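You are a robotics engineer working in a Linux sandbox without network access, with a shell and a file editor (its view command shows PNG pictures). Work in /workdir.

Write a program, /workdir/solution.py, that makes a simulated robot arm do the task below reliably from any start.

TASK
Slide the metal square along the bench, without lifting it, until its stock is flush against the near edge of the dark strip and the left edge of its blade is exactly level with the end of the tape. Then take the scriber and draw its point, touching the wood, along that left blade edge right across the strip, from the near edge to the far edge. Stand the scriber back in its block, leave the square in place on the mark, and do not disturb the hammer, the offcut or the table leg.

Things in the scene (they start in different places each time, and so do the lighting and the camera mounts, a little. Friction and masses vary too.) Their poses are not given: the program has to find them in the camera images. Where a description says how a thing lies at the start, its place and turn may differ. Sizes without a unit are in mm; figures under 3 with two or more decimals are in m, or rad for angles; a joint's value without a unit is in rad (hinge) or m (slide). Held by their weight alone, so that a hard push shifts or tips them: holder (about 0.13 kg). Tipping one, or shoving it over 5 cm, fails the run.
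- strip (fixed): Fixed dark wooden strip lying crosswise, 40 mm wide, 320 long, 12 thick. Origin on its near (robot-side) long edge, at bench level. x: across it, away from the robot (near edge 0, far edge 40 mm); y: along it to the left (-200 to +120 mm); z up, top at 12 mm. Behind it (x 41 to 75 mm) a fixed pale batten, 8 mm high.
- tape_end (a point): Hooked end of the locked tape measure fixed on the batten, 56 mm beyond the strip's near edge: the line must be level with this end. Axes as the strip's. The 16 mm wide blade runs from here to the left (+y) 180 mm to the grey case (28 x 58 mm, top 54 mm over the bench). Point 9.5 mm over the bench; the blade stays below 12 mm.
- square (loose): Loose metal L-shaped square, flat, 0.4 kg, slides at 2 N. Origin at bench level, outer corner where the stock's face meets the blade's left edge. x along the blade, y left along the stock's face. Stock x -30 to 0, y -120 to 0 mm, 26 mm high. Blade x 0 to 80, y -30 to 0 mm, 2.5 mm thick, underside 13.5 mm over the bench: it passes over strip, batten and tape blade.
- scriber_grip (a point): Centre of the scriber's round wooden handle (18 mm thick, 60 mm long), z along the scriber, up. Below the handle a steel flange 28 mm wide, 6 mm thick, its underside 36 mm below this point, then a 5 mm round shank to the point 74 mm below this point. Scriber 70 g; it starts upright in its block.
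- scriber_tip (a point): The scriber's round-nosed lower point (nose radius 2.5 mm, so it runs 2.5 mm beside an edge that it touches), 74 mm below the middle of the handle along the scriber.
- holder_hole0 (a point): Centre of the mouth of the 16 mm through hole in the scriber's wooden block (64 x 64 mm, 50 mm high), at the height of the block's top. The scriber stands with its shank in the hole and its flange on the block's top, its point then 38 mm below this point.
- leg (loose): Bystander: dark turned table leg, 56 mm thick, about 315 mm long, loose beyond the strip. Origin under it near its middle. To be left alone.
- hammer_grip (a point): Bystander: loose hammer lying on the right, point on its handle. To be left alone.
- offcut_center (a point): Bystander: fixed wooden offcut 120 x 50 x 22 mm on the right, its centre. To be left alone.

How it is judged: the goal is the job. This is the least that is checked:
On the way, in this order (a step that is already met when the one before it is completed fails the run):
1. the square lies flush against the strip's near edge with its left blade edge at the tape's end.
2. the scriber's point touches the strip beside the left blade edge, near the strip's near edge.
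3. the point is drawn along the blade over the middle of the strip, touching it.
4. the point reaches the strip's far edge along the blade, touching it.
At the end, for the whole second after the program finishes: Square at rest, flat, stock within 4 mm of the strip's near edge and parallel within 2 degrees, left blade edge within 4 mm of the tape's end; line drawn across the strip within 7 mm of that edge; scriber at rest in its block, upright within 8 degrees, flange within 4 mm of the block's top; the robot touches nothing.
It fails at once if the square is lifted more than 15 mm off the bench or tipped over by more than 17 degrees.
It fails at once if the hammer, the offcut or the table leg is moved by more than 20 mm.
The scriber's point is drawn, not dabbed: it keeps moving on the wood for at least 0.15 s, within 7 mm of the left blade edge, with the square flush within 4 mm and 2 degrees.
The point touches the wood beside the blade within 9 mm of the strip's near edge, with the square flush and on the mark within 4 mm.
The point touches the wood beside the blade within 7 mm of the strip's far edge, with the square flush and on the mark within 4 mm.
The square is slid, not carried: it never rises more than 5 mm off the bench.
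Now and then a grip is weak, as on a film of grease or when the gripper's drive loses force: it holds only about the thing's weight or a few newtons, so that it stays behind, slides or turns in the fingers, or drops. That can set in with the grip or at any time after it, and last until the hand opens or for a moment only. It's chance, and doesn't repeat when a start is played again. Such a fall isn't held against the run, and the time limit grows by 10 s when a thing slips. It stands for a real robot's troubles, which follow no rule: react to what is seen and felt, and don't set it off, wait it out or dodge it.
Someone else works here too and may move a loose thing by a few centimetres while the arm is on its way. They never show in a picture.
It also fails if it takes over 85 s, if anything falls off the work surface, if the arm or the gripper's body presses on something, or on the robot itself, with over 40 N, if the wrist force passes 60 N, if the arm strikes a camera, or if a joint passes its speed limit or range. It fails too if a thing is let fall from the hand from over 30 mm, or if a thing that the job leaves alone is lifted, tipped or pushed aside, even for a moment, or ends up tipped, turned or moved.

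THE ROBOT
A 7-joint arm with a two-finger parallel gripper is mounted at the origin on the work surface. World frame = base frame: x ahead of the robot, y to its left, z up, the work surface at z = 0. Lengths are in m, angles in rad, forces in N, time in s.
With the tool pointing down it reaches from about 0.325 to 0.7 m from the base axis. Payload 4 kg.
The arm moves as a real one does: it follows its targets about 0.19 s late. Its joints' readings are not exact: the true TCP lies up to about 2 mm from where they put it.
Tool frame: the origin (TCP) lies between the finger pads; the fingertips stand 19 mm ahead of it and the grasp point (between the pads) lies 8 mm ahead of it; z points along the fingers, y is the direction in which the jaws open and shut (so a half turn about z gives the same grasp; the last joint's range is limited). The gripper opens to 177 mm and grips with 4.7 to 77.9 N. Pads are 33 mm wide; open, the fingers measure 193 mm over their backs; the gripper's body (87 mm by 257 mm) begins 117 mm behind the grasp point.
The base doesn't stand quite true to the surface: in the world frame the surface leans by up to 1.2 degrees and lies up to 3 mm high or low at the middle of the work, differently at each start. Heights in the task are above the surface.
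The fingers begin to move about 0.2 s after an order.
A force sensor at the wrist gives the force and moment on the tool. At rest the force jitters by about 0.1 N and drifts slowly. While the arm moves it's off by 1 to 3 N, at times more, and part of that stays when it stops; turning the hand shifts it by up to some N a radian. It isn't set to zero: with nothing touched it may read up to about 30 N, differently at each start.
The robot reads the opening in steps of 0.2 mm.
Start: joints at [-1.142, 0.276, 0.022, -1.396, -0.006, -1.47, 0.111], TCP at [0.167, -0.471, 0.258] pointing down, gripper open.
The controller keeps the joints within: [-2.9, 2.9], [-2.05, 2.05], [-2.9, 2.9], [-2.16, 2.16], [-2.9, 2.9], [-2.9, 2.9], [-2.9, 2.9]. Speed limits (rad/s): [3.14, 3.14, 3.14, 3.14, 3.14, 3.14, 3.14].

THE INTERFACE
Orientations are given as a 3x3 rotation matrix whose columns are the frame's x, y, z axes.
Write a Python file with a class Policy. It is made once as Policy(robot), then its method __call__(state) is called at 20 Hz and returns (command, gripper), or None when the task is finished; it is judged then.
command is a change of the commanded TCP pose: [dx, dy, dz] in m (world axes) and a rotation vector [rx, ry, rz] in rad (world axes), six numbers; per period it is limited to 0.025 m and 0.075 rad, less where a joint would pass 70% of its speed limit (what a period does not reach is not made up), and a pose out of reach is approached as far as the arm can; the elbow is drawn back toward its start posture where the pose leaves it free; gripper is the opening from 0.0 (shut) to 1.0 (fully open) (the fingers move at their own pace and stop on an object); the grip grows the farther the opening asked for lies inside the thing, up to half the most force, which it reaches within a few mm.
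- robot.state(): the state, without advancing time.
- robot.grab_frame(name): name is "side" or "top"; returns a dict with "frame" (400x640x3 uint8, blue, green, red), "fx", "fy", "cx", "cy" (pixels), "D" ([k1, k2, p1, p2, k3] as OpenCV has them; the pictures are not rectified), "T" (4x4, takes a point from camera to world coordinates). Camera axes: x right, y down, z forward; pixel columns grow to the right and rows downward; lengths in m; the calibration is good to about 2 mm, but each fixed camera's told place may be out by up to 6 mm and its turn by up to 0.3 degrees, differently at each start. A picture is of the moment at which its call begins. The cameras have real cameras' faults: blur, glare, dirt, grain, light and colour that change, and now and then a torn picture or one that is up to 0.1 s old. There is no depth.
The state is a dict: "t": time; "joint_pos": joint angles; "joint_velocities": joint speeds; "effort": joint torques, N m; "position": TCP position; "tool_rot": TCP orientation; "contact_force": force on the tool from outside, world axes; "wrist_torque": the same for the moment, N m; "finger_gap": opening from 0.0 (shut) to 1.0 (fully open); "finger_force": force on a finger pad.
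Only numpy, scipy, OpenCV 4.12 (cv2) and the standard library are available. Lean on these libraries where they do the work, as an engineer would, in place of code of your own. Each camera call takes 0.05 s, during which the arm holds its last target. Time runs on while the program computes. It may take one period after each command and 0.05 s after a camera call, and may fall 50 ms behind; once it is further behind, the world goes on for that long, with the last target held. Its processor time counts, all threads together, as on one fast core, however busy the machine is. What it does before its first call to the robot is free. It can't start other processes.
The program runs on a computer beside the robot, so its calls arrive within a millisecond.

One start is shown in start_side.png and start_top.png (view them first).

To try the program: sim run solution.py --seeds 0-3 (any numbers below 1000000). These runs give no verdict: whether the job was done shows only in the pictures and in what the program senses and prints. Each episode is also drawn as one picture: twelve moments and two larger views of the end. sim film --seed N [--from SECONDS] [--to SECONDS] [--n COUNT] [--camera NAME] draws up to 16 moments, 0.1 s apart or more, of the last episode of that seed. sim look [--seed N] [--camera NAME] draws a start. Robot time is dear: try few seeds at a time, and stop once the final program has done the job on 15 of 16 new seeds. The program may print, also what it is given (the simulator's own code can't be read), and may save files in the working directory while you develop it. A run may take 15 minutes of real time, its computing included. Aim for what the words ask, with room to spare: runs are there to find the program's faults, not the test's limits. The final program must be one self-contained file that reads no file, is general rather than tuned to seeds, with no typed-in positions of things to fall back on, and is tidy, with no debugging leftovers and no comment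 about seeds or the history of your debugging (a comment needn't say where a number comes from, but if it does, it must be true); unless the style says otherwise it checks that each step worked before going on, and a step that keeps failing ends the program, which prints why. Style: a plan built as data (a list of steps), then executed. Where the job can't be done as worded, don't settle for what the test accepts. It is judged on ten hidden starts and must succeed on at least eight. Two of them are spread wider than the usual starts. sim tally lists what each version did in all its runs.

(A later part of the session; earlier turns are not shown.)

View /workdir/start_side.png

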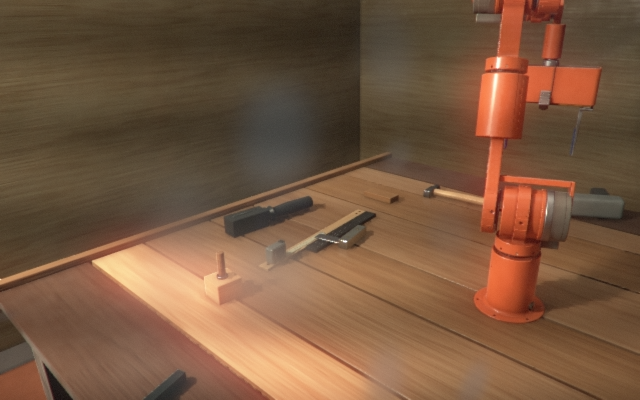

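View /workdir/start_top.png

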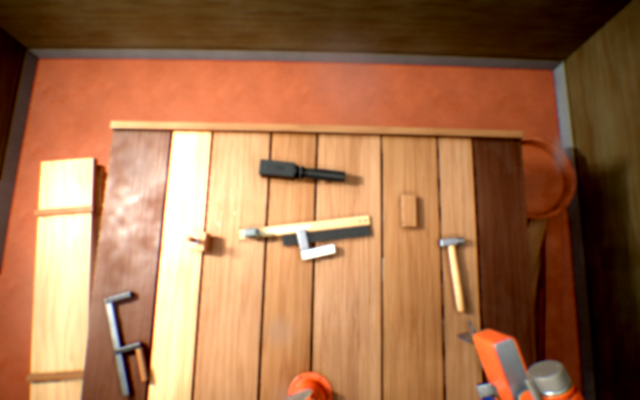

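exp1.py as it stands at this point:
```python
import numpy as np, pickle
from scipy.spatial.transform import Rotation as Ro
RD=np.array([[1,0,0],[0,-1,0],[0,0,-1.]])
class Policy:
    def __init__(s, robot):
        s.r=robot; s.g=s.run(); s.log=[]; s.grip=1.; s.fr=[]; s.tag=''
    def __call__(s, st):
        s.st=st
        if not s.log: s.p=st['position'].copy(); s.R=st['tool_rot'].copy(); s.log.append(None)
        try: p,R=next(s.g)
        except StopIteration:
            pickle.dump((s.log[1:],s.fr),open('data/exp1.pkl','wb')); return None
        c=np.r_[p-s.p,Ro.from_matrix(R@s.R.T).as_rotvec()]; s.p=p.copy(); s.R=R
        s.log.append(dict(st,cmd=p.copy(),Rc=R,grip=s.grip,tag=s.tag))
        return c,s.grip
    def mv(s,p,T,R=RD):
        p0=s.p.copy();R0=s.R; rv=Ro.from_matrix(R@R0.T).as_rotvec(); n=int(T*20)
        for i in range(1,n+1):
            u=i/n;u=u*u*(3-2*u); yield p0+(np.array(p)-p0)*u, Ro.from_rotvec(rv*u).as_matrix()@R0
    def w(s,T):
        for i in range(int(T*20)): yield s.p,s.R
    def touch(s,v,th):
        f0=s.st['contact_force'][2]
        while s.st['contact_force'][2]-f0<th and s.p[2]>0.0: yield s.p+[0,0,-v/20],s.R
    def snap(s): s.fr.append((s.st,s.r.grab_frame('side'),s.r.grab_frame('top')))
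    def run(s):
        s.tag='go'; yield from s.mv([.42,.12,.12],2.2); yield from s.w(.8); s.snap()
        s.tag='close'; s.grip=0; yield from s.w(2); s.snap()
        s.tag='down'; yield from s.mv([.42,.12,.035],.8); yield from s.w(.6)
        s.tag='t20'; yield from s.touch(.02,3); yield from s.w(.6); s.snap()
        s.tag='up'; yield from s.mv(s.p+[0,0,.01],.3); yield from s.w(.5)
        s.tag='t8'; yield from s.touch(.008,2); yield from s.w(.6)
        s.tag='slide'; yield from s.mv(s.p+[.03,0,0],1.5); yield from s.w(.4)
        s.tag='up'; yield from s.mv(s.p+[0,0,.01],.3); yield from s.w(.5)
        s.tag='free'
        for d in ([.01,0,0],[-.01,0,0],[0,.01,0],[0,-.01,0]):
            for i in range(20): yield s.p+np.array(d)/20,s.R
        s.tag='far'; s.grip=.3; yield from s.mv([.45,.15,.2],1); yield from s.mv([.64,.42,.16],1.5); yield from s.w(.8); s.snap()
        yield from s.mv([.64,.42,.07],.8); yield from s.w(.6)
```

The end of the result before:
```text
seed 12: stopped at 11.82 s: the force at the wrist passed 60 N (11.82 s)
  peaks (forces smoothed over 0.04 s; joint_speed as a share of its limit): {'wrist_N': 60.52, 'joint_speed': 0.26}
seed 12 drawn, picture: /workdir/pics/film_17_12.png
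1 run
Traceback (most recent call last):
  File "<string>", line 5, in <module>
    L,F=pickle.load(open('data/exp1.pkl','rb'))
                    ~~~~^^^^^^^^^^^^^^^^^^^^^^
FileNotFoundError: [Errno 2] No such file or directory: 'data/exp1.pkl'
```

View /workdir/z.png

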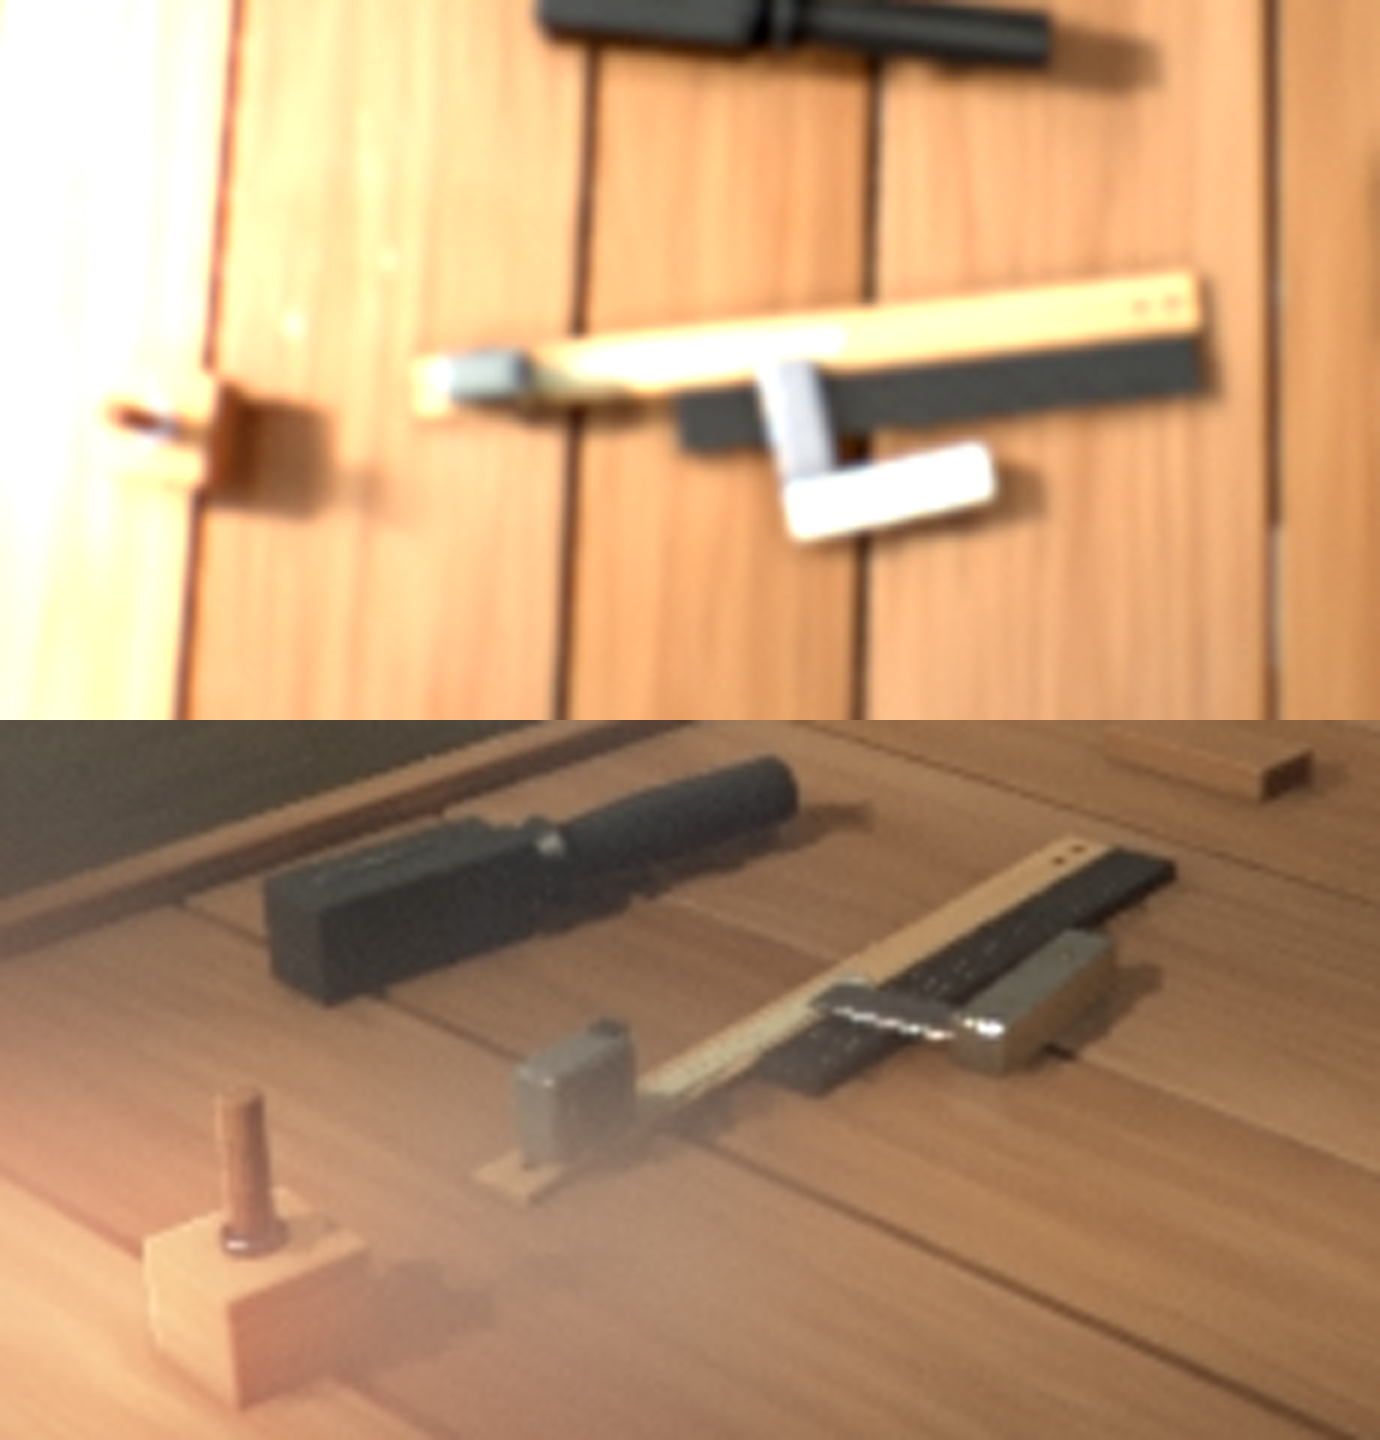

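```bash
cd /workdir; python3 - <<'E'
s=open('exp1.py').read()
s=s.replace("        return c,s.grip","        if len(s.log)%10==0: pickle.dump((s.log[1:],[]),open('data/exp1.pkl','wb'))\n        return c,s.grip")
s=s.replace("yield s.p+[0,0,-v/20],s.R\n","yield s.p+[0,0,-v/20],s.R\n        yield np.r_[s.p[:2],s.p[2]+v*.22+.0005],s.R\n")
s=s.replace("        s.tag='slide'; yield from s.mv(s.p+[.03,0,0],1.5); yield from s.w(.4)\n","""        s.tag='t8'
        for k in range(8):
            yield s.p+[0,0,-.0002],s.R
            yield from s.w(.3)
""")
open('exp1.py','w').write(s)
E
cat > show1.py <<'E'
import pickle,numpy as np,cv2
from scipy.spatial.transform import Rotation as Ro
np.set_printoptions(precision=2,suppress=True,linewidth=200)
L,F=pickle.load(open('data/exp1.pkl','rb'))
for i,l in enumerate(L):
  if l['tag'] in('t20',) or i%2==0: print('%.2f'%l['t'],l['tag'],l['position']*1e3,((l['cmd']-l['position'])*1e3),l['contact_force'].round(1),'%.1f %.1f'%(l['finger_gap']*177,l['finger_force']),(Ro.from_matrix(l['Rc']@l['tool_rot'].T).as_rotvec()*1e3).round())
print(L[-1]['joint_pos'].round(2).tolist())
cv2.imwrite('z.png',cv2.vconcat([cv2.hconcat([f[1]['frame'],f[2]['frame']]) for f in F]))
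E
sim run exp1.py --seeds 12; python3 show1.py
```

View /workdir/z.png

```text
seed 12: ran (25.3 s)
  peaks (forces smoothed over 0.04 s; joint_speed as a share of its limit): {'wrist_N': 18.49, 'joint_speed': 0.41}
seed 12 drawn, picture: /workdir/pics/film_18_12.png
1 run
0.00 go [ 169.53 -469.77  253.84] [ 0.38  0.9  -0.2 ] [ 1.8  5.3 -1.4] 177.0 0.0 [-0. -0.  2.]
0.10 go [ 169.55 -469.75  253.82] [ 3.31  7.83 -1.76] [ 1.9  5.3 -1.4] 177.0 0.0 [-0. -0. 16.]
0.20 go [ 169.09 -468.63  253.59] [ 9.41 19.97 -4.54] [ 2.4  5.3 -2.1] 177.0 0.0 [-1. -1. 44.]
0.30 go [ 168.6  -463.64  253.24] [17.94 33.9  -8.48] [ 1.2  4.6 -2.1] 177.0 0.0 [ 1. -2. 77.]
0.40 go [ 174.06 -452.1   251.59] [ 22.62  46.26 -12.26] [ 2.4  5.1 -1.8] 177.0 0.0 [  3.  -1. 105.]
0.50 go [ 181.64 -435.08  248.12] [ 27.03  57.46 -15.19] [ 1.3  3.6 -1.3] 177.0 0.0 [  3.  -0. 129.]
0.60 go [ 191.46 -413.11  243.44] [ 30.74  67.36 -17.74] [ 0.3  5.5 -1.6] 177.0 0.0 [  3.   0. 149.]
0.70 go [ 203.27 -386.63  237.7 ] [ 33.75  75.76 -19.92] [ 1.4  6.2 -0.6] 177.0 0.0 [  3.   1. 166.]
0.80 go [ 216.52 -356.49  231.11] [ 36.29  82.8  -21.77] [ 0.5  6.1 -1.7] 177.0 0.0 [  4.   1. 179.]
0.90 go [ 230.91 -323.44  223.78] [ 38.4   88.61 -23.26] [1.4 3.7 0. ] 177.0 0.0 [  5.   0. 189.]
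1.00 go [ 246.88 -287.41  215.71] [ 39.36  92.43 -24.23] [-0.9  6.6 -2.2] 177.0 0.0 [  5.   1. 197.]
1.10 go [ 263.56 -249.52  207.15] [ 39.74  94.73 -24.79] [ 0.2  3.5 -1.7] 177.0 0.0 [  5.   2. 201.]
1.20 go [ 280.6  -210.53  198.28] [ 39.62  95.58 -24.96] [ 1.7  6.  -2.3] 177.0 0.0 [  5.   3. 202.]
1.30 go [ 297.71 -171.07  189.25] [ 39.02  94.98 -24.76] [ 2.   4.7 -1.6] 177.0 0.0 [  5.   4. 200.]
1.40 go [ 314.71 -131.53  180.25] [ 37.81  92.64 -24.19] [ 2.8  4.5 -3. ] 177.0 0.0 [  6.   4. 194.]
1.50 go [331.39 -92.34 172.32] [ 35.93  88.31 -24.17] [ 2.4  6.9 -1.4] 177.0 0.0 [  6.   7. 184.]
1.60 go [347.01 -54.2  163.98] [ 33.86  82.05 -23.07] [ 0.2  2.8 -3. ] 177.0 0.0 [  4.   8. 172.]
1.70 go [360.42 -19.23 155.33] [ 32.43  75.3  -20.83] [ 2.4  4.1 -1.1] 177.0 0.0 [  5.   6. 157.]
1.80 go [372.04  12.85 147.  ] [ 30.96  67.12 -17.91] [ 2.3  5.9 -2. ] 177.0 0.0 [  5.   3. 138.]
1.90 go [383.94  41.95 140.44] [ 27.09  56.93 -15.65] [ 2.4  7.3 -2.4] 177.0 0.0 [  5.   3. 116.]
2.00 go [394.11  67.16 134.79] [ 22.56  44.99 -13.01] [ 2.9  5.6 -2.3] 177.0 0.0 [ 5.  3. 90.]
2.10 go [402.28  87.7  130.18] [17.34 31.4  -9.97] [ 5.1  5.8 -2.1] 177.0 0.0 [ 4.  4. 62.]
2.20 go [408.14 103.35 126.76] [11.86 16.65 -6.76] [ 3.3  5.3 -1.9] 177.0 0.0 [ 4.  4. 31.]
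2.30 go [411.65 113.25 124.78] [ 8.35  6.75 -4.78] [ 2.7  4.6 -2.6] 177.0 0.0 [ 3.  4. 10.]
2.40 go [414.19 116.55 124.09] [ 5.81  3.45 -4.09] [ 2.5  5.1 -2.1] 177.0 0.0 [3. 5. 4.]
2.50 go [415.81 115.87 123.82] [ 4.19  4.13 -3.82] [ 2.6  4.7 -2. ] 177.0 0.0 [4. 6. 9.]
2.60 go [417.08 113.59 123.68] [ 2.92  6.41 -3.68] [ 2.3  4.  -2.1] 177.0 0.0 [ 5.  6. 14.]
2.70 go [417.59 115.15 123.78] [ 2.41  4.85 -3.78] [ 2.2  5.2 -2.2] 177.0 0.0 [ 5.  7. 11.]
2.80 go [417.44 116.44 123.72] [ 2.56  3.56 -3.72] [ 2.1  5.  -2.3] 177.0 0.0 [4. 7. 9.]
2.90 go [417.31 117.26 123.69] [ 2.69  2.74 -3.69] [ 2.3  4.8 -1.8] 177.0 0.0 [4. 7. 7.]
3.00 close [417.22 117.77 123.67] [ 2.78  2.23 -3.67] [ 2.4  4.9 -1.9] 177.0 0.0 [3. 6. 6.]
3.20 close [417.14 118.24 123.66] [ 2.86  1.76 -3.66] [ 2.5  4.7 -1.9] 177.0 0.0 [3. 6. 5.]
3.30 close [417.14 118.29 123.66] [ 2.86  1.71 -3.66] [ 2.4  4.7 -1.7] 177.0 0.0 [3. 6. 5.]
3.40 close [417.15 118.32 123.67] [ 2.85  1.68 -3.67] [ 2.4  4.8 -1.8] 164.6 0.0 [3. 6. 5.]
3.50 close [417.15 118.34 123.66] [ 2.85  1.66 -3.66] [ 2.2  4.8 -1.8] 145.7 0.0 [3. 6. 5.]
3.60 close [417.15 118.36 123.66] [ 2.85  1.64 -3.66] [ 2.3  4.8 -1.8] 125.8 0.0 [3. 6. 5.]
3.70 close [417.16 118.38 123.67] [ 2.84  1.62 -3.67] [ 2.4  4.8 -1.8] 105.9 0.0 [3. 6. 5.]
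3.80 close [417.16 118.39 123.67] [ 2.84  1.61 -3.67] [ 2.4  4.9 -1.8] 85.8 0.0 [3. 6. 5.]
3.90 close [417.17 118.39 123.67] [ 2.83  1.61 -3.67] [ 2.3  4.8 -1.7] 65.9 0.0 [3. 6. 5.]
4.00 close [417.18 118.39 123.67] [ 2.82  1.61 -3.67] [ 2.3  4.9 -1.7] 46.1 0.0 [3. 6. 5.]
4.10 close [417.18 118.39 123.67] [ 2.82  1.61 -3.67] [ 2.3  4.9 -1.7] 26.0 0.0 [2. 6. 5.]
4.20 close [417.19 118.4  123.67] [ 2.81  1.6  -3.67] [ 2.3  4.9 -1.8] 6.6 0.0 [2. 6. 5.]
4.30 close [417.2  118.4  123.67] [ 2.8   1.6  -3.67] [ 2.4  4.9 -1.8] 0.8 0.0 [2. 6. 5.]
4.40 close [417.21 118.4  123.67] [ 2.79  1.6  -3.67] [ 2.5  4.9 -1.8] 0.5 0.0 [2. 6. 5.]
4.50 close [417.21 118.41 123.67] [ 2.79  1.59 -3.67] [ 2.2  4.9 -1.8] 0.5 0.0 [2. 6. 5.]
4.60 close [417.22 118.41 123.67] [ 2.78  1.59 -3.67] [ 2.3  4.9 -1.9] 0.5 0.0 [2. 6. 5.]
4.70 close [417.23 118.44 123.67] [ 2.77  1.56 -3.67] [ 2.3  4.8 -1.8] 0.5 0.0 [2. 7. 5.]
4.80 close [417.21 118.6  123.67] [ 2.79  1.4  -3.67] [ 2.3  4.9 -2. ] 0.5 0.0 [2. 7. 4.]
4.90 close [417.16 119.09 123.65] [ 2.84  0.91 -3.65] [ 2.1  4.9 -1.9] 0.5 0.0 [2. 6. 3.]
5.00 close [417.03 120.11 123.62] [ 2.97 -0.11 -3.62] [ 2.5  4.6 -1.8] 0.5 0.0 [2. 6. 1.]
5.10 down [416.82 121.03 123.62] [ 3.18 -1.03 -4.57] [ 1.9  4.9 -1.8] 0.5 0.0 [ 1.  6. -1.]
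5.30 down [417.21 118.63 123.57] [  2.79   1.37 -11.42] [ 2.1  4.9 -1.6] 0.5 0.0 [2. 6. 4.]
5.40 down [417.05 118.62 122.4 ] [  2.95   1.38 -22.11] [ 1.9  5.1 -1.5] 0.5 0.0 [3. 5. 4.]
5.50 down [419.16 119.36 117.23] [  0.84   0.64 -31.8 ] [ 2.4  5.  -1.4] 0.5 0.0 [ 1. 10.  5.]
5.60 down [418.6  119.24 106.53] [  1.4    0.76 -36.96] [ 2.   4.3 -2.3] 0.5 0.0 [1. 9. 5.]
5.70 down [418.23 119.42  93.03] [  1.77   0.58 -38.32] [ 2.3  4.8 -3.3] 0.5 0.0 [1. 7. 4.]
5.80 down [417.99 119.74  78.23] [  2.01   0.26 -35.38] [ 2.1  5.2 -1.3] 0.5 0.0 [-0.  7.  5.]
5.90 down [417.74 119.88  63.88] [  2.26   0.12 -27.92] [ 2.8  5.4 -2.5] 0.5 0.0 [-1.  6.  5.]
6.00 down [417.57 119.75  51.94] [  2.43   0.25 -16.94] [ 2.1  4.8 -2.6] 0.5 0.0 [-0.  6.  5.]
6.10 down [417.32 119.25  44.23] [ 2.68  0.75 -9.23] [ 2.5  4.6 -1.3] 0.5 0.0 [1. 5. 5.]
6.20 down [417.39 118.79  40.87] [ 2.61  1.21 -5.87] [ 1.6  5.1 -1.6] 0.5 0.0 [2. 6. 6.]
6.30 down [417.63 118.29  39.68] [ 2.37  1.71 -4.68] [ 1.8  4.9 -1.8] 0.5 0.0 [3. 7. 4.]
6.40 down [417.49 118.05  39.15] [ 2.51  1.95 -4.15] [ 2.3  4.6 -2. ] 0.5 0.0 [4. 7. 4.]
6.50 down [416.94 118.    38.72] [ 3.06  2.   -3.72] [ 2.1  4.7 -1.8] 0.5 0.0 [3. 6. 4.]
6.60 t20 [416.34 117.85  38.36] [ 3.66  2.15 -4.36] [ 2.3  4.8 -1.9] 0.5 0.0 [4. 5. 4.]
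6.65 t20 [416.05 117.77  38.2 ] [ 3.95  2.23 -5.2 ] [ 2.3  4.5 -1.4] 0.5 0.0 [4. 5. 4.]
6.70 t20 [415.86 117.71  37.98] [ 4.14  2.29 -5.98] [ 2.1  4.7 -1.3] 0.5 0.0 [4. 4. 5.]
6.75 t20 [415.81 117.71  37.59] [ 4.19  2.29 -6.59] [ 2.4  4.8 -1.1] 0.5 0.0 [4. 4. 5.]
6.80 t20 [415.91 117.77  37.04] [ 4.09  2.23 -7.04] [ 2.4  5.2 -1.2] 0.5 0.0 [4. 4. 5.]
6.85 t20 [416.09 117.87  36.39] [ 3.91  2.13 -7.39] [ 2.4  5.2 -1.4] 0.5 0.0 [3. 5. 5.]
6.90 t20 [416.35 118.    35.68] [ 3.65  2.   -7.68] [ 2.2  5.4 -1.5] 0.5 0.0 [3. 5. 5.]
6.95 t20 [416.66 118.14  34.92] [ 3.34  1.86 -7.92] [ 2.7  5.4 -1.7] 0.5 0.0 [3. 5. 5.]
7.00 t20 [416.99 118.29  34.13] [ 3.01  1.71 -8.13] [ 2.5  5.3 -1.5] 0.5 0.0 [3. 6. 5.]
7.05 t20 [417.35 118.44  33.34] [ 2.65  1.56 -8.34] [ 2.9  5.2 -2.1] 0.5 0.0 [3. 7. 5.]
7.10 t20 [417.71 118.6   32.54] [ 2.29  1.4  -8.54] [ 2.4  5.2 -1.4] 0.5 0.0 [2. 7. 5.]
7.15 t20 [418.09 118.76  31.73] [ 1.91  1.24 -8.73] [ 1.8  4.7 -1.7] 0.5 0.0 [2. 8. 5.]
7.20 t20 [418.47 118.93  30.92] [ 1.53  1.07 -8.92] [ 1.7  4.8 -1.2] 0.5 0.0 [2. 8. 5.]
7.25 t20 [418.71 119.03  30.03] [ 1.29  0.97 -9.03] [ 2.1  4.7 -1.1] 0.5 0.0 [2. 9. 5.]
7.30 t20 [418.45 118.93  28.92] [ 1.55  1.07 -8.92] [ 1.9  4.5 -1.5] 0.5 0.0 [2. 8. 5.]
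7.35 t20 [418.16 118.81  27.78] [ 1.84  1.19 -8.78] [ 2.3  4.7 -1.3] 0.5 0.0 [2. 8. 5.]
7.40 t20 [417.93 118.71  26.67] [ 2.07  1.29 -8.67] [ 2.4  4.8 -1.1] 0.5 0.0 [2. 7. 5.]
7.45 t20 [417.74 118.63  25.58] [ 2.26  1.37 -8.58] [ 2.4  4.5 -1.2] 0.5 0.0 [2. 7. 5.]
7.50 t20 [417.6  118.56  24.51] [ 2.4   1.44 -8.51] [ 2.3  4.8 -1.4] 0.5 0.0 [2. 7. 5.]
7.55 t20 [417.48 118.52  23.46] [ 2.52  1.48 -8.46] [ 2.9  4.7 -1.7] 0.5 0.0 [2. 7. 5.]
7.60 t20 [417.4  118.48  22.42] [ 2.6   1.52 -8.42] [ 2.4  4.7 -0.9] 0.5 0.0 [2. 7. 5.]
7.65 t20 [417.33 118.45  21.39] [ 2.67  1.55 -8.39] [ 2.1  4.8 -1.4] 0.5 0.0 [2. 7. 5.]
7.70 t20 [417.28 118.43  20.36] [ 2.72  1.57 -8.36] [ 2.6  4.8 -1.5] 0.5 0.0 [2. 6. 5.]
7.75 t20 [417.24 118.42  19.34] [ 2.76  1.58 -8.34] [ 2.   4.9 -1.5] 0.5 0.0 [3. 6. 5.]
7.80 t20 [417.21 118.4   18.33] [ 2.79  1.6  -8.33] [ 2.2  5.3 -1.4] 0.5 0.0 [3. 6. 5.]
7.85 t20 [417.19 118.39  17.87] [ 2.81  1.61 -2.97] [1.4 5.7 9.5] 0.5 5.7 [3. 6. 4.]
7.90 t20 [417.18 118.4   17.78] [ 2.82  1.6  -2.88] [ 0.1  5.4 19.9] 0.5 10.9 [3. 6. 4.]
7.95 t20 [417.16 118.42  17.79] [ 2.84  1.58 -2.89] [ 1.2  5.1 17.8] 0.5 9.7 [4. 6. 4.]
8.00 t20 [417.16 118.42  17.81] [ 2.84  1.58 -2.91] [ 1.6  5.3 16.2] 0.5 8.9 [4. 7. 4.]
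8.05 t20 [417.16 118.42  17.82] [ 2.84  1.58 -2.92] [ 1.7  5.1 14.3] 0.5 7.9 [4. 7. 4.]
8.10 t20 [417.16 118.41  17.84] [ 2.84  1.59 -2.94] [ 1.6  5.3 12.1] 0.5 6.8 [3. 7. 5.]
8.15 t20 [417.16 118.41  17.86] [ 2.84  1.59 -2.96] [ 1.7  5.3 10.6] 0.5 6.0 [3. 7. 5.]
8.20 t20 [417.16 118.4   17.87] [ 2.84  1.6  -2.97] [1.9 5.2 9. ] 0.5 5.4 [3. 7. 5.]
8.25 t20 [417.16 118.4   17.88] [ 2.84  1.6  -2.98] [2.  5.3 7.9] 0.5 4.8 [3. 8. 5.]
8.30 t20 [417.16 118.4   17.89] [ 2.84  1.6  -2.99] [1.8 5.2 6.8] 0.5 4.2 [2. 8. 5.]
8.35 t20 [417.15 118.39  17.91] [ 2.85  1.61 -3.01] [2.5 5.4 5. ] 0.5 3.3 [2. 8. 5.]
8.40 t20 [417.14 118.37  17.94] [ 2.86  1.63 -3.04] [3.  5.6 2.9] 0.5 2.2 [2. 8. 4.]
8.45 t20 [417.11 118.33  17.97] [ 2.89  1.67 -3.07] [3.5 5.6 0.9] 0.5 1.2 [2. 8. 0.]
8.50 up [417.1  118.33  17.99] [ 2.9   1.67 -2.35] [ 3.7  5.4 -0.1] 0.5 0.8 [2. 8. 0.]
8.70 up [416.23 118.02  18.08] [3.77 1.98 1.82] [ 2.5  5.1 -1.5] 0.5 0.1 [3. 5. 2.]
8.80 up [415.6 117.7  18.6] [4.4  2.3  5.56] [ 2.2  5.  -1.8] 0.5 0.0 [4. 2. 3.]
8.90 up [415.51 117.66  20.86] [4.49 2.34 4.04] [ 1.7  4.6 -1.7] 0.5 0.0 [5. 1. 4.]
9.00 up [416.27 117.94  24.52] [3.73 2.06 0.38] [ 2.5  4.9 -1.5] 0.5 0.0 [4. 3. 5.]
9.10 up [416.63 118.12  26.68] [ 3.37  1.88 -1.78] [ 2.4  4.9 -1.3] 0.5 0.0 [3. 4. 5.]
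9.20 up [416.78 118.21  27.67] [ 3.22  1.79 -2.77] [ 2.2  4.7 -1.5] 0.5 0.0 [3. 5. 5.]
9.30 up [416.88 118.26  28.13] [ 3.12  1.74 -3.23] [ 2.3  5.  -1.6] 0.5 0.0 [3. 5. 5.]
9.40 t8 [416.96 118.29  28.35] [ 3.04  1.71 -3.85] [ 2.3  4.8 -1.5] 0.5 0.0 [3. 6. 5.]
9.50 t8 [417.04 118.32  28.51] [ 2.96  1.68 -4.81] [ 2.4  4.9 -1.4] 0.5 0.0 [3. 6. 5.]
9.60 t8 [416.93 118.29  28.57] [ 3.07  1.71 -5.67] [ 2.3  4.7 -1.6] 0.5 0.0 [3. 6. 5.]
9.70 t8 [416.8  118.25  28.61] [ 3.2   1.75 -6.51] [ 2.2  4.7 -1.7] 0.5 0.0 [3. 6. 5.]
9.80 t8 [417.52 118.55  28.45] [ 2.48  1.45 -7.15] [ 2.4  4.8 -1.7] 0.5 0.0 [2. 8. 5.]
9.90 t8 [417.88 118.71  27.5 ] [ 2.12  1.29 -7.  ] [ 2.1  4.6 -1.7] 0.5 0.0 [1. 9. 5.]
10.00 t8 [418.15 118.82  26.43] [ 1.85  1.18 -6.73] [ 2.1  4.9 -1.4] 0.5 0.0 [2. 9. 5.]
10.10 t8 [418.4  118.92  25.44] [ 1.6   1.08 -6.54] [ 2.2  4.9 -2.1] 0.5 0.0 [2. 9. 5.]
10.20 t8 [418.5  118.95  24.49] [ 1.5   1.05 -6.39] [ 2.3  4.8 -1.9] 0.5 0.0 [2. 9. 5.]
10.30 t8 [417.94 118.71  23.32] [ 2.06  1.29 -6.02] [ 2.6  4.9 -2.2] 0.5 0.0 [2. 8. 5.]
10.40 t8 [417.59 118.56  22.3 ] [ 2.41  1.44 -5.8 ] [ 2.2  4.9 -1.3] 0.5 0.0 [2. 7. 5.]
10.50 t8 [417.38 118.47  21.37] [ 2.62  1.53 -5.67] [ 2.1  5.  -1.7] 0.5 0.0 [2. 7. 5.]
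10.60 t8 [417.26 118.42  20.51] [ 2.74  1.58 -5.61] [ 2.1  4.9 -1.6] 0.5 0.0 [3. 6. 5.]
10.70 t8 [417.19 118.39  19.66] [ 2.81  1.61 -5.56] [ 2.2  5.  -1.4] 0.5 0.0 [3. 6. 5.]
10.80 t8 [417.16 118.37  18.85] [ 2.84  1.63 -5.55] [ 2.3  4.7 -1.5] 0.5 0.0 [3. 6. 5.]
10.90 t8 [417.13 118.36  18.04] [ 2.87  1.64 -5.54] [ 1.8  4.9 -0.7] 0.5 0.7 [3. 6. 5.]
11.00 t8 [417.13 118.35  17.93] [ 2.87  1.65 -3.17] [1.5 5.3 7.4] 0.5 4.4 [3. 6. 4.]
11.10 t8 [417.12 118.35  17.93] [ 2.88  1.65 -3.17] [1.4 5.3 6.7] 0.5 4.2 [3. 6. 4.]
11.20 t8 [417.12 118.35  17.94] [ 2.88  1.65 -3.18] [1.6 5.1 5.8] 0.5 3.8 [3. 6. 4.]
11.30 t8 [417.12 118.35  17.95] [ 2.88  1.65 -3.19] [1.5 5.2 5. ] 0.5 3.4 [3. 7. 4.]
11.40 t8 [417.12 118.35  17.96] [ 2.88  1.65 -3.2 ] [1.5 5.2 4.5] 0.5 3.0 [3. 7. 4.]
11.50 t8 [417.11 118.35  17.97] [ 2.89  1.65 -3.21] [1.6 5.1 3.8] 0.5 2.7 [2. 7. 4.]
11.60 t8 [417.11 118.35  17.97] [ 2.89  1.65 -3.41] [1.7 5.  3.5] 0.5 2.4 [2. 7. 5.]
11.70 t8 [417.1  118.34  17.99] [ 2.9   1.66 -3.43] [2.3 5.3 1.9] 0.5 1.8 [2. 7. 5.]
11.80 t8 [417.07 118.34  18.01] [ 2.93  1.66 -3.45] [3.  5.4 0.6] 0.5 1.2 [2. 7. 5.]
11.90 t8 [417.07 118.33  18.03] [ 2.93  1.67 -3.47] [ 3.4  5.3 -0.1] 0.5 0.7 [2. 7. 5.]
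12.00 t8 [417.   118.3   18.04] [ 3.    1.7  -3.68] [ 3.3  5.1 -0.3] 0.5 0.6 [3. 6. 5.]
12.10 t8 [416.98 118.29  18.03] [ 3.02  1.71 -3.67] [3.1 5.1 0.2] 0.5 0.9 [3. 6. 5.]
12.20 t8 [416.98 118.29  18.03] [ 3.02  1.71 -3.67] [3.  5.3 0.4] 0.5 1.0 [3. 6. 5.]
12.30 t8 [416.99 118.3   18.03] [ 3.01  1.7  -3.87] [2.9 5.3 0.4] 0.5 1.1 [3. 6. 5.]
12.40 t8 [416.99 118.3   18.02] [ 3.01  1.7  -3.86] [2.7 5.3 1. ] 0.5 1.3 [3. 6. 5.]
12.50 t8 [417.  118.3  18. ] [ 3.    1.7  -3.84] [2.3 5.2 2. ] 0.5 1.8 [3. 6. 5.]
12.60 t8 [417.   118.3   17.99] [ 3.    1.7  -3.83] [2.1 5.2 2.7] 0.5 2.1 [3. 6. 5.]
12.70 t8 [417.   118.3   17.98] [ 3.    1.7  -4.02] [2.  5.1 3.1] 0.5 2.4 [3. 6. 5.]
12.80 t8 [417.01 118.3   17.97] [ 2.99  1.7  -4.01] [1.6 5.1 4.5] 0.5 3.1 [3. 6. 5.]
12.90 t8 [417.01 118.3   17.96] [ 2.99  1.7  -4.  ] [1.4 5.3 5.1] 0.5 3.4 [3. 6. 5.]
13.00 t8 [417.01 118.3   17.96] [ 2.99  1.7  -4.2 ] [1.5 5.2 5.3] 0.5 3.5 [3. 6. 5.]
13.10 t8 [417.01 118.3   17.96] [ 2.99  1.7  -4.2 ] [1.4 5.3 5.6] 0.5 3.6 [3. 6. 5.]
13.20 t8 [417.01 118.3   17.95] [ 2.99  1.7  -4.19] [1.4 5.3 6.3] 0.5 3.9 [3. 6. 5.]
13.30 t8 [417.01 118.3   17.95] [ 2.99  1.7  -4.19] [1.4 5.4 6.3] 0.5 4.0 [3. 6. 5.]
13.40 t8 [417.01 118.3   17.95] [ 2.99  1.7  -4.39] [1.5 5.3 6.4] 0.5 4.1 [3. 6. 5.]
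13.50 t8 [417.01 118.3   17.94] [ 2.99  1.7  -4.38] [1.3 5.3 7.1] 0.5 4.4 [3. 6. 5.]
13.60 t8 [417.01 118.3   17.94] [ 2.99  1.7  -4.38] [1.3 5.5 7.3] 0.5 4.6 [3. 6. 5.]
13.70 t8 [417.01 118.3   17.94] [ 2.99  1.7  -4.58] [1.2 5.3 7.6] 0.5 4.6 [3. 6. 5.]
13.80 t8 [417.01 118.3   17.93] [ 2.99  1.7  -4.57] [1.3 5.4 7.9] 0.5 4.8 [3. 6. 5.]
13.90 t8 [417.01 118.3   17.93] [ 2.99  1.7  -4.57] [1.1 5.4 8.6] 0.5 5.1 [3. 6. 5.]
14.00 t8 [417.01 118.3   17.93] [ 2.99  1.7  -4.57] [1.2 5.5 8.8] 0.5 5.2 [3. 5. 5.]
14.10 t8 [417.01 118.3   17.93] [ 2.99  1.7  -4.77] [1.3 5.6 8.8] 0.5 5.2 [3. 5. 5.]
14.20 t8 [417.01 118.3   17.92] [ 2.99  1.7  -4.76] [1.3 5.6 9.4] 0.5 5.6 [3. 5. 5.]
14.30 t8 [417.01 118.3   17.92] [ 2.99  1.7  -4.76] [1.2 5.6 9.9] 0.5 5.7 [3. 5. 5.]
14.40 up [417.01 118.3   17.92] [ 2.99  1.7  -4.02] [1.1 5.5 9.9] 0.5 5.8 [3. 5. 4.]
14.50 up [417.01 118.3   17.92] [2.99 1.7  0.24] [1.2 5.6 9.3] 0.5 5.4 [3. 5. 5.]
14.60 up [417.02 118.31  17.98] [2.98 1.69 4.44] [1.6 5.3 4.4] 0.5 3.0 [3. 5. 5.]
14.70 up [414.96 117.51  18.84] [5.04 2.49 4.32] [ 1.8  5.2 -2.6] 0.5 0.0 [ 5. -1.  5.]
14.80 up [414.31 117.27  22.12] [5.69 2.73 1.04] [ 1.9  5.2 -1.3] 0.5 0.0 [ 6. -2.  5.]
14.90 up [416.23 118.15  24.46] [ 3.77  1.85 -1.3 ] [ 1.7  5.1 -1.4] 0.5 0.0 [3. 3. 5.]
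15.00 up [416.88 118.48  25.66] [ 3.12  1.52 -2.5 ] [ 1.9  4.7 -1.8] 0.5 0.0 [2. 5. 5.]
15.10 up [416.87 118.47  26.21] [ 3.13  1.53 -3.05] [ 2.2  4.8 -1.8] 0.5 0.0 [2. 5. 5.]
15.20 free [416.94 118.5   26.5 ] [ 3.56  1.5  -3.34] [ 2.1  4.9 -1.8] 0.5 0.0 [2. 6. 5.]
15.30 free [417.01 118.5   26.66] [ 4.49  1.5  -3.5 ] [ 2.   4.7 -2. ] 0.5 0.0 [2. 6. 5.]
15.40 free [417.57 118.74  27.02] [ 4.93  1.26 -3.86] [ 2.2  4.9 -2.2] 0.5 0.0 [2. 7. 5.]
15.50 free [418.54 119.17  27.61] [ 4.96  0.83 -4.45] [ 2.1  5.6 -1.9] 0.5 0.0 [1. 8. 5.]
15.60 free [419.71 119.47  28.27] [ 4.79  0.53 -5.11] [ 2.1  5.1 -1.6] 0.5 0.0 [1. 9. 4.]
15.70 free [420.68 119.23  28.16] [ 4.82  0.77 -5.  ] [ 2.   4.9 -1.7] 0.5 0.0 [1. 9. 4.]
15.80 free [421.55 118.73  27.74] [ 4.95  1.27 -4.58] [ 2.   5.1 -1.9] 0.5 0.0 [2. 8. 5.]
15.90 free [422.51 118.26  27.4 ] [ 4.99  1.74 -4.24] [ 2.   5.1 -1.8] 0.5 0.0 [2. 7. 5.]
16.00 free [423.47 117.9   27.17] [ 5.03  2.1  -4.01] [ 2.1  5.2 -1.6] 0.5 0.0 [3. 7. 6.]
16.10 free [424.47 117.63  27.05] [ 5.03  2.37 -3.89] [ 2.   4.9 -1.7] 0.5 0.0 [3. 7. 6.]
16.20 free [425.42 117.75  26.95] [ 4.08  2.25 -3.79] [ 2.1  4.8 -1.5] 0.5 0.0 [3. 6. 6.]
16.30 free [426.3  117.99  26.89] [ 2.2   2.01 -3.73] [ 2.3  4.9 -1.4] 0.5 0.0 [3. 6. 6.]
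16.40 free [426.38 118.12  26.87] [ 1.12  1.88 -3.71] [ 2.1  4.9 -1.5] 0.5 0.0 [3. 6. 5.]
16.50 free [426.39 118.13  26.87] [ 0.11  1.87 -3.71] [ 2.2  5.  -1.5] 0.5 0.0 [3. 6. 5.]
16.60 free [426.22 118.08  26.79] [-0.72  1.92 -3.63] [ 2.6  5.1 -1.3] 0.5 0.0 [3. 6. 5.]
16.70 free [424.14 117.76  26.02] [ 0.36  2.24 -2.86] [ 2.3  4.5 -1.4] 0.5 0.0 [4. 3. 5.]
16.80 free [422.85 118.05  26.04] [ 0.65  1.95 -2.88] [ 2.3  5.  -1.5] 0.5 0.0 [4. 3. 5.]
16.90 free [421.81 118.48  26.3 ] [ 0.69  1.52 -3.14] [ 2.2  4.9 -1.3] 0.5 0.0 [3. 4. 4.]
17.00 free [420.79 118.88  26.51] [ 0.71  1.12 -3.35] [ 2.1  4.8 -1.9] 0.5 0.0 [3. 5. 3.]
17.10 free [419.82 118.9   26.67] [ 0.68  1.1  -3.51] [ 2.2  5.  -1.9] 0.5 0.0 [3. 6. 3.]
17.20 free [418.88 118.65  26.78] [ 1.12  1.85 -3.62] [ 2.   5.  -1.9] 0.5 0.0 [3. 6. 3.]
17.30 free [417.97 118.5   26.84] [ 2.03  3.   -3.68] [ 1.9  4.9 -2.1] 0.5 0.0 [3. 6. 4.]
17.40 free [417.47 118.88  26.87] [ 2.53  3.62 -3.71] [ 1.7  4.9 -1.8] 0.5 0.0 [3. 6. 4.]
17.50 free [417.26 119.61  26.87] [ 2.74  3.89 -3.71] [ 1.8  4.8 -1.8] 0.5 0.0 [3. 6. 4.]
17.60 free [417.04 120.37  26.87] [ 2.96  4.13 -3.71] [ 2.2  4.7 -1.8] 0.5 0.0 [3. 6. 5.]
17.70 free [416.81 121.15  26.87] [ 3.19  4.35 -3.71] [ 2.2  4.5 -1.4] 0.5 0.0 [3. 6. 5.]
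17.80 free [416.58 121.93  26.87] [ 3.42  4.57 -3.71] [ 1.9  4.8 -1.6] 0.5 0.0 [3. 6. 5.]
17.90 free [416.36 122.7   26.87] [ 3.64  4.8  -3.71] [ 2.1  4.8 -1.7] 0.5 0.0 [3. 6. 6.]
18.00 free [416.55 123.66  27.08] [ 3.45  4.84 -3.92] [ 2.3  4.6 -1.1] 0.5 0.0 [3. 7. 6.]
18.10 free [417.31 124.88  27.55] [ 2.69  4.62 -4.39] [ 2.   4.7 -1.8] 0.5 0.0 [2. 9. 6.]
18.20 free [417.63 126.14  27.58] [ 2.37  3.36 -4.42] [ 2.   4.9 -1.6] 0.5 0.0 [2. 9. 6.]
18.30 free [417.39 127.29  27.31] [ 2.61  1.21 -4.15] [ 2.4  5.3 -1.7] 0.5 0.0 [2. 8. 6.]
18.40 free [417.25 127.49  27.1 ] [ 2.75  0.01 -3.94] [ 2.2  4.9 -1.5] 0.5 0.0 [2. 7. 5.]
18.50 free [417.17 127.46  27.02] [ 2.83 -0.96 -3.86] [ 2.   5.  -1.8] 0.5 0.0 [2. 7. 5.]
18.60 free [417.24 127.29  27.03] [ 2.76 -1.79 -3.87] [ 1.9  4.7 -1.4] 0.5 0.0 [2. 7. 3.]
18.70 free [417.45 126.57  27.03] [ 2.55 -2.07 -3.87] [ 2.4  4.6 -1.3] 0.5 0.0 [2. 7. 2.]
18.80 free [417.73 125.67  27.03] [ 2.27 -2.17 -3.87] [ 2.4  5.1 -1.5] 0.5 0.0 [2. 7. 2.]
18.90 free [418.   124.74  27.03] [ 2.   -2.24 -3.87] [ 2.   4.9 -1.5] 0.5 0.0 [2. 7. 2.]
19.00 free [417.61 123.04  26.72] [ 2.39 -1.54 -3.56] [ 2.2  5.  -1.3] 0.5 0.0 [3. 6. 2.]
19.10 free [417.09 121.31  26.37] [ 2.91 -0.81 -3.21] [ 1.8  4.9 -1.2] 0.5 0.0 [4. 5. 3.]
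19.20 far [416.62 119.98  26.06] [ 3.6   0.24 -1.62] [ 2.   5.5 -1.5] 0.5 0.0 [4. 3. 4.]
19.30 far [416.44 118.9   26.1 ] [5.38 2.92 7.8 ] [ 2.   5.  -1.5] 0.5 0.0 [4. 3. 4.]
19.40 far [416.2  118.56  27.99] [ 8.49  6.13 22.8 ] [ 2.5  4.9 -2. ] 0.5 0.0 [4. 4. 5.]
19.50 far [415.34 118.72  35.95] [13.11  9.73 37.03] [ 1.3  4.2 -2.5] 12.8 0.0 [ 5. -2.  6.]
19.60 far [419.15 121.05  50.65] [13.61 11.71 47.71] [ 2.7  5.1 -2.5] 31.8 0.0 [3. 0. 9.]
19.70 far [423.37 123.6   70.44] [13.87 13.64 54.36] [ 1.4  4.7 -2.5] 49.0 0.0 [ 3.  2. 11.]
19.80 far [427.92 127.53  93.78] [13.63 14.02 56.39] [ 2.1  3.3 -2.7] 52.6 0.0 [ 2.  2. 11.]
19.90 far [433.07 132.18 118.85] [12.24 13.13 53.52] [ 2.3  5.4 -2.1] 53.1 0.0 [ 1.  4. 11.]
20.00 far [437.58 136.55 143.61] [10.6  11.63 45.65] [ 2.7  5.4 -1.5] 53.1 0.0 [ 1.  5. 11.]
20.10 far [441.28 140.71 165.91] [ 8.51  9.07 32.8 ] [ 1.1  6.2 -1. ] 53.1 0.0 [ 1.  5. 10.]
20.20 far [444.01 144.22 183.64] [ 6.61  6.66 16.23] [ 2.5  5.3 -0.3] 53.1 0.0 [1. 6. 8.]
20.30 far [445.67 146.27 194.81] [ 9.65 11.29  4.07] [ 1.7  4.7 -0.3] 53.1 0.0 [1. 6. 8.]
20.40 far [447.34 148.87 200.68] [16.73 21.13 -3.64] [ 2.   4.7 -1.1] 53.1 0.0 [1. 7. 7.]
20.50 far [451.4  153.86 202.82] [24.81 33.38 -8.34] [ 3.   4.7 -1. ] 53.1 0.0 [2. 6. 8.]
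20.60 far [459.75 165.11 201.78] [ 31.29  43.21 -10.42] [ 2.   4.6 -1.9] 53.1 0.0 [2. 6. 8.]
20.70 far [470.82 180.58 199.68] [ 37.08  51.7  -11.87] [ 1.4  2.9 -1.8] 53.1 0.0 [3. 6. 8.]
20.80 far [484.74 199.94 197.02] [ 41.37  58.22 -13.04] [ 2.4  3.8 -1.8] 53.1 0.0 [3. 6. 8.]
20.90 far [500.88 222.51 193.86] [ 44.12  62.49 -13.86] [ 1.8  5.1 -2.1] 53.1 0.0 [3. 6. 8.]
21.00 far [518.57 247.39 190.34] [ 45.32  64.45 -14.32] [ 3.1  5.7 -0.7] 53.1 0.0 [4. 6. 8.]
21.10 far [537.11 273.66 186.58] [ 44.99  64.06 -14.39] [1.5 5.9 0.6] 53.1 0.0 [4. 6. 8.]
21.20 far [555.94 300.41 182.71] [ 43.02  61.27 -14.07] [ 1.9  5.4 -0.8] 53.1 0.0 [4. 6. 8.]
21.30 far [575.03 327.17 178.9 ] [ 38.77  55.59 -13.38] [ 2.2  4.9 -1. ] 53.1 0.0 [2. 8. 7.]
21.40 far [592.35 352.01 175.3 ] [ 33.58  47.99 -12.34] [ 2.7  6.6 -0.1] 53.1 0.0 [1. 9. 7.]
21.50 far [607.55 374.03 172.  ] [ 27.13  38.41 -10.88] [ 3.2  5.9 -1.9] 53.1 0.0 [1. 9. 7.]
21.60 far [620.2  392.43 169.14] [19.19 26.69 -9.01] [ 1.5  3.6 -2.2] 53.1 0.0 [1. 9. 6.]
21.70 far [629.47 406.04 166.64] [10.53 13.96 -6.64] [ 2.   4.8 -1.6] 53.1 0.0 [1. 9. 6.]
21.80 far [634.6  413.74 164.5 ] [ 5.4   6.26 -4.5 ] [ 2.1  5.  -1.3] 53.1 0.0 [1. 8. 7.]
21.90 far [636.81 416.58 163.8 ] [ 3.19  3.42 -3.8 ] [ 2.4  5.1 -1.7] 53.1 0.0 [1. 7. 9.]
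22.00 far [637.54 417.32 163.99] [ 2.46  2.68 -3.99] [ 2.1  5.1 -1.3] 53.1 0.0 [1. 7. 9.]
22.10 far [637.61 417.72 164.15] [ 2.39  2.28 -4.15] [ 2.2  5.1 -1.8] 53.1 0.0 [2. 7. 8.]
22.20 far [637.47 418.01 164.11] [ 2.53  1.99 -4.11] [ 2.   5.  -1.5] 53.1 0.0 [2. 7. 7.]
22.30 far [637.33 418.19 163.99] [ 2.67  1.81 -3.99] [ 2.1  5.1 -1.6] 53.1 0.0 [2. 7. 6.]
22.40 far [637.21 418.36 163.91] [ 2.79  1.64 -3.91] [ 2.   5.  -1.8] 53.1 0.0 [2. 7. 6.]
22.50 far [637.15 418.56 163.88] [ 2.85  1.44 -4.89] [ 2.   4.9 -1.8] 53.1 0.0 [2. 7. 5.]
22.70 far [637.06 418.88 163.83] [  2.94   1.12 -12.13] [ 2.2  5.  -2. ] 53.1 0.0 [2. 7. 4.]
22.80 far [636.36 418.75 160.94] [  3.64   1.25 -21.81] [2.2 4.5 0.1] 53.1 0.0 [5. 4. 3.]
22.90 far [636.01 419.91 151.55] [  3.99   0.09 -28.16] [ 2.6  5.1 -1.6] 53.1 0.0 [5. 2. 1.]
23.00 far [636.31 420.13 141.02] [  3.69  -0.13 -34.41] [ 3.6  4.6 -0.3] 53.1 0.0 [5. 3. 1.]
23.10 far [636.31 420.22 127.09] [  3.69  -0.22 -36.22] [ 1.8  5.4 -0.6] 53.1 0.0 [6. 3. 0.]
23.20 far [636.17 420.21 111.45] [  3.83  -0.21 -33.14] [ 1.7  4.8 -0.9] 53.1 0.0 [6. 2. 0.]
23.30 far [635.92 420.09  96.16] [  4.08  -0.09 -25.15] [ 2.6  5.1 -1.1] 53.1 0.0 [6. 2. 0.]
23.40 far [635.8  420.05  84.4 ] [  4.2   -0.05 -14.4 ] [ 1.5  5.5 -2.2] 53.1 0.0 [5. 2. 0.]
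23.50 far [635.9  419.73  77.07] [ 4.1   0.27 -7.07] [ 1.9  4.7 -2.5] 53.1 0.0 [5. 3. 1.]
23.60 far [636.32 419.1   73.81] [ 3.68  0.9  -3.81] [ 2.3  4.9 -1.9] 53.1 0.0 [4. 4. 3.]
23.70 far [636.63 418.67  72.82] [ 3.37  1.33 -2.82] [ 2.2  4.9 -1.8] 53.1 0.0 [4. 4. 4.]
23.80 far [636.95 418.5   73.13] [ 3.05  1.5  -3.13] [ 2.3  5.  -1.9] 53.1 0.0 [3. 5. 4.]
23.90 far [637.09 418.41  73.43] [ 2.91  1.59 -3.43] [ 2.4  5.1 -1.6] 53.1 0.0 [3. 6. 5.]
[0.59, 0.99, 0.21, -0.66, -0.18, -1.5, 0.72]
```

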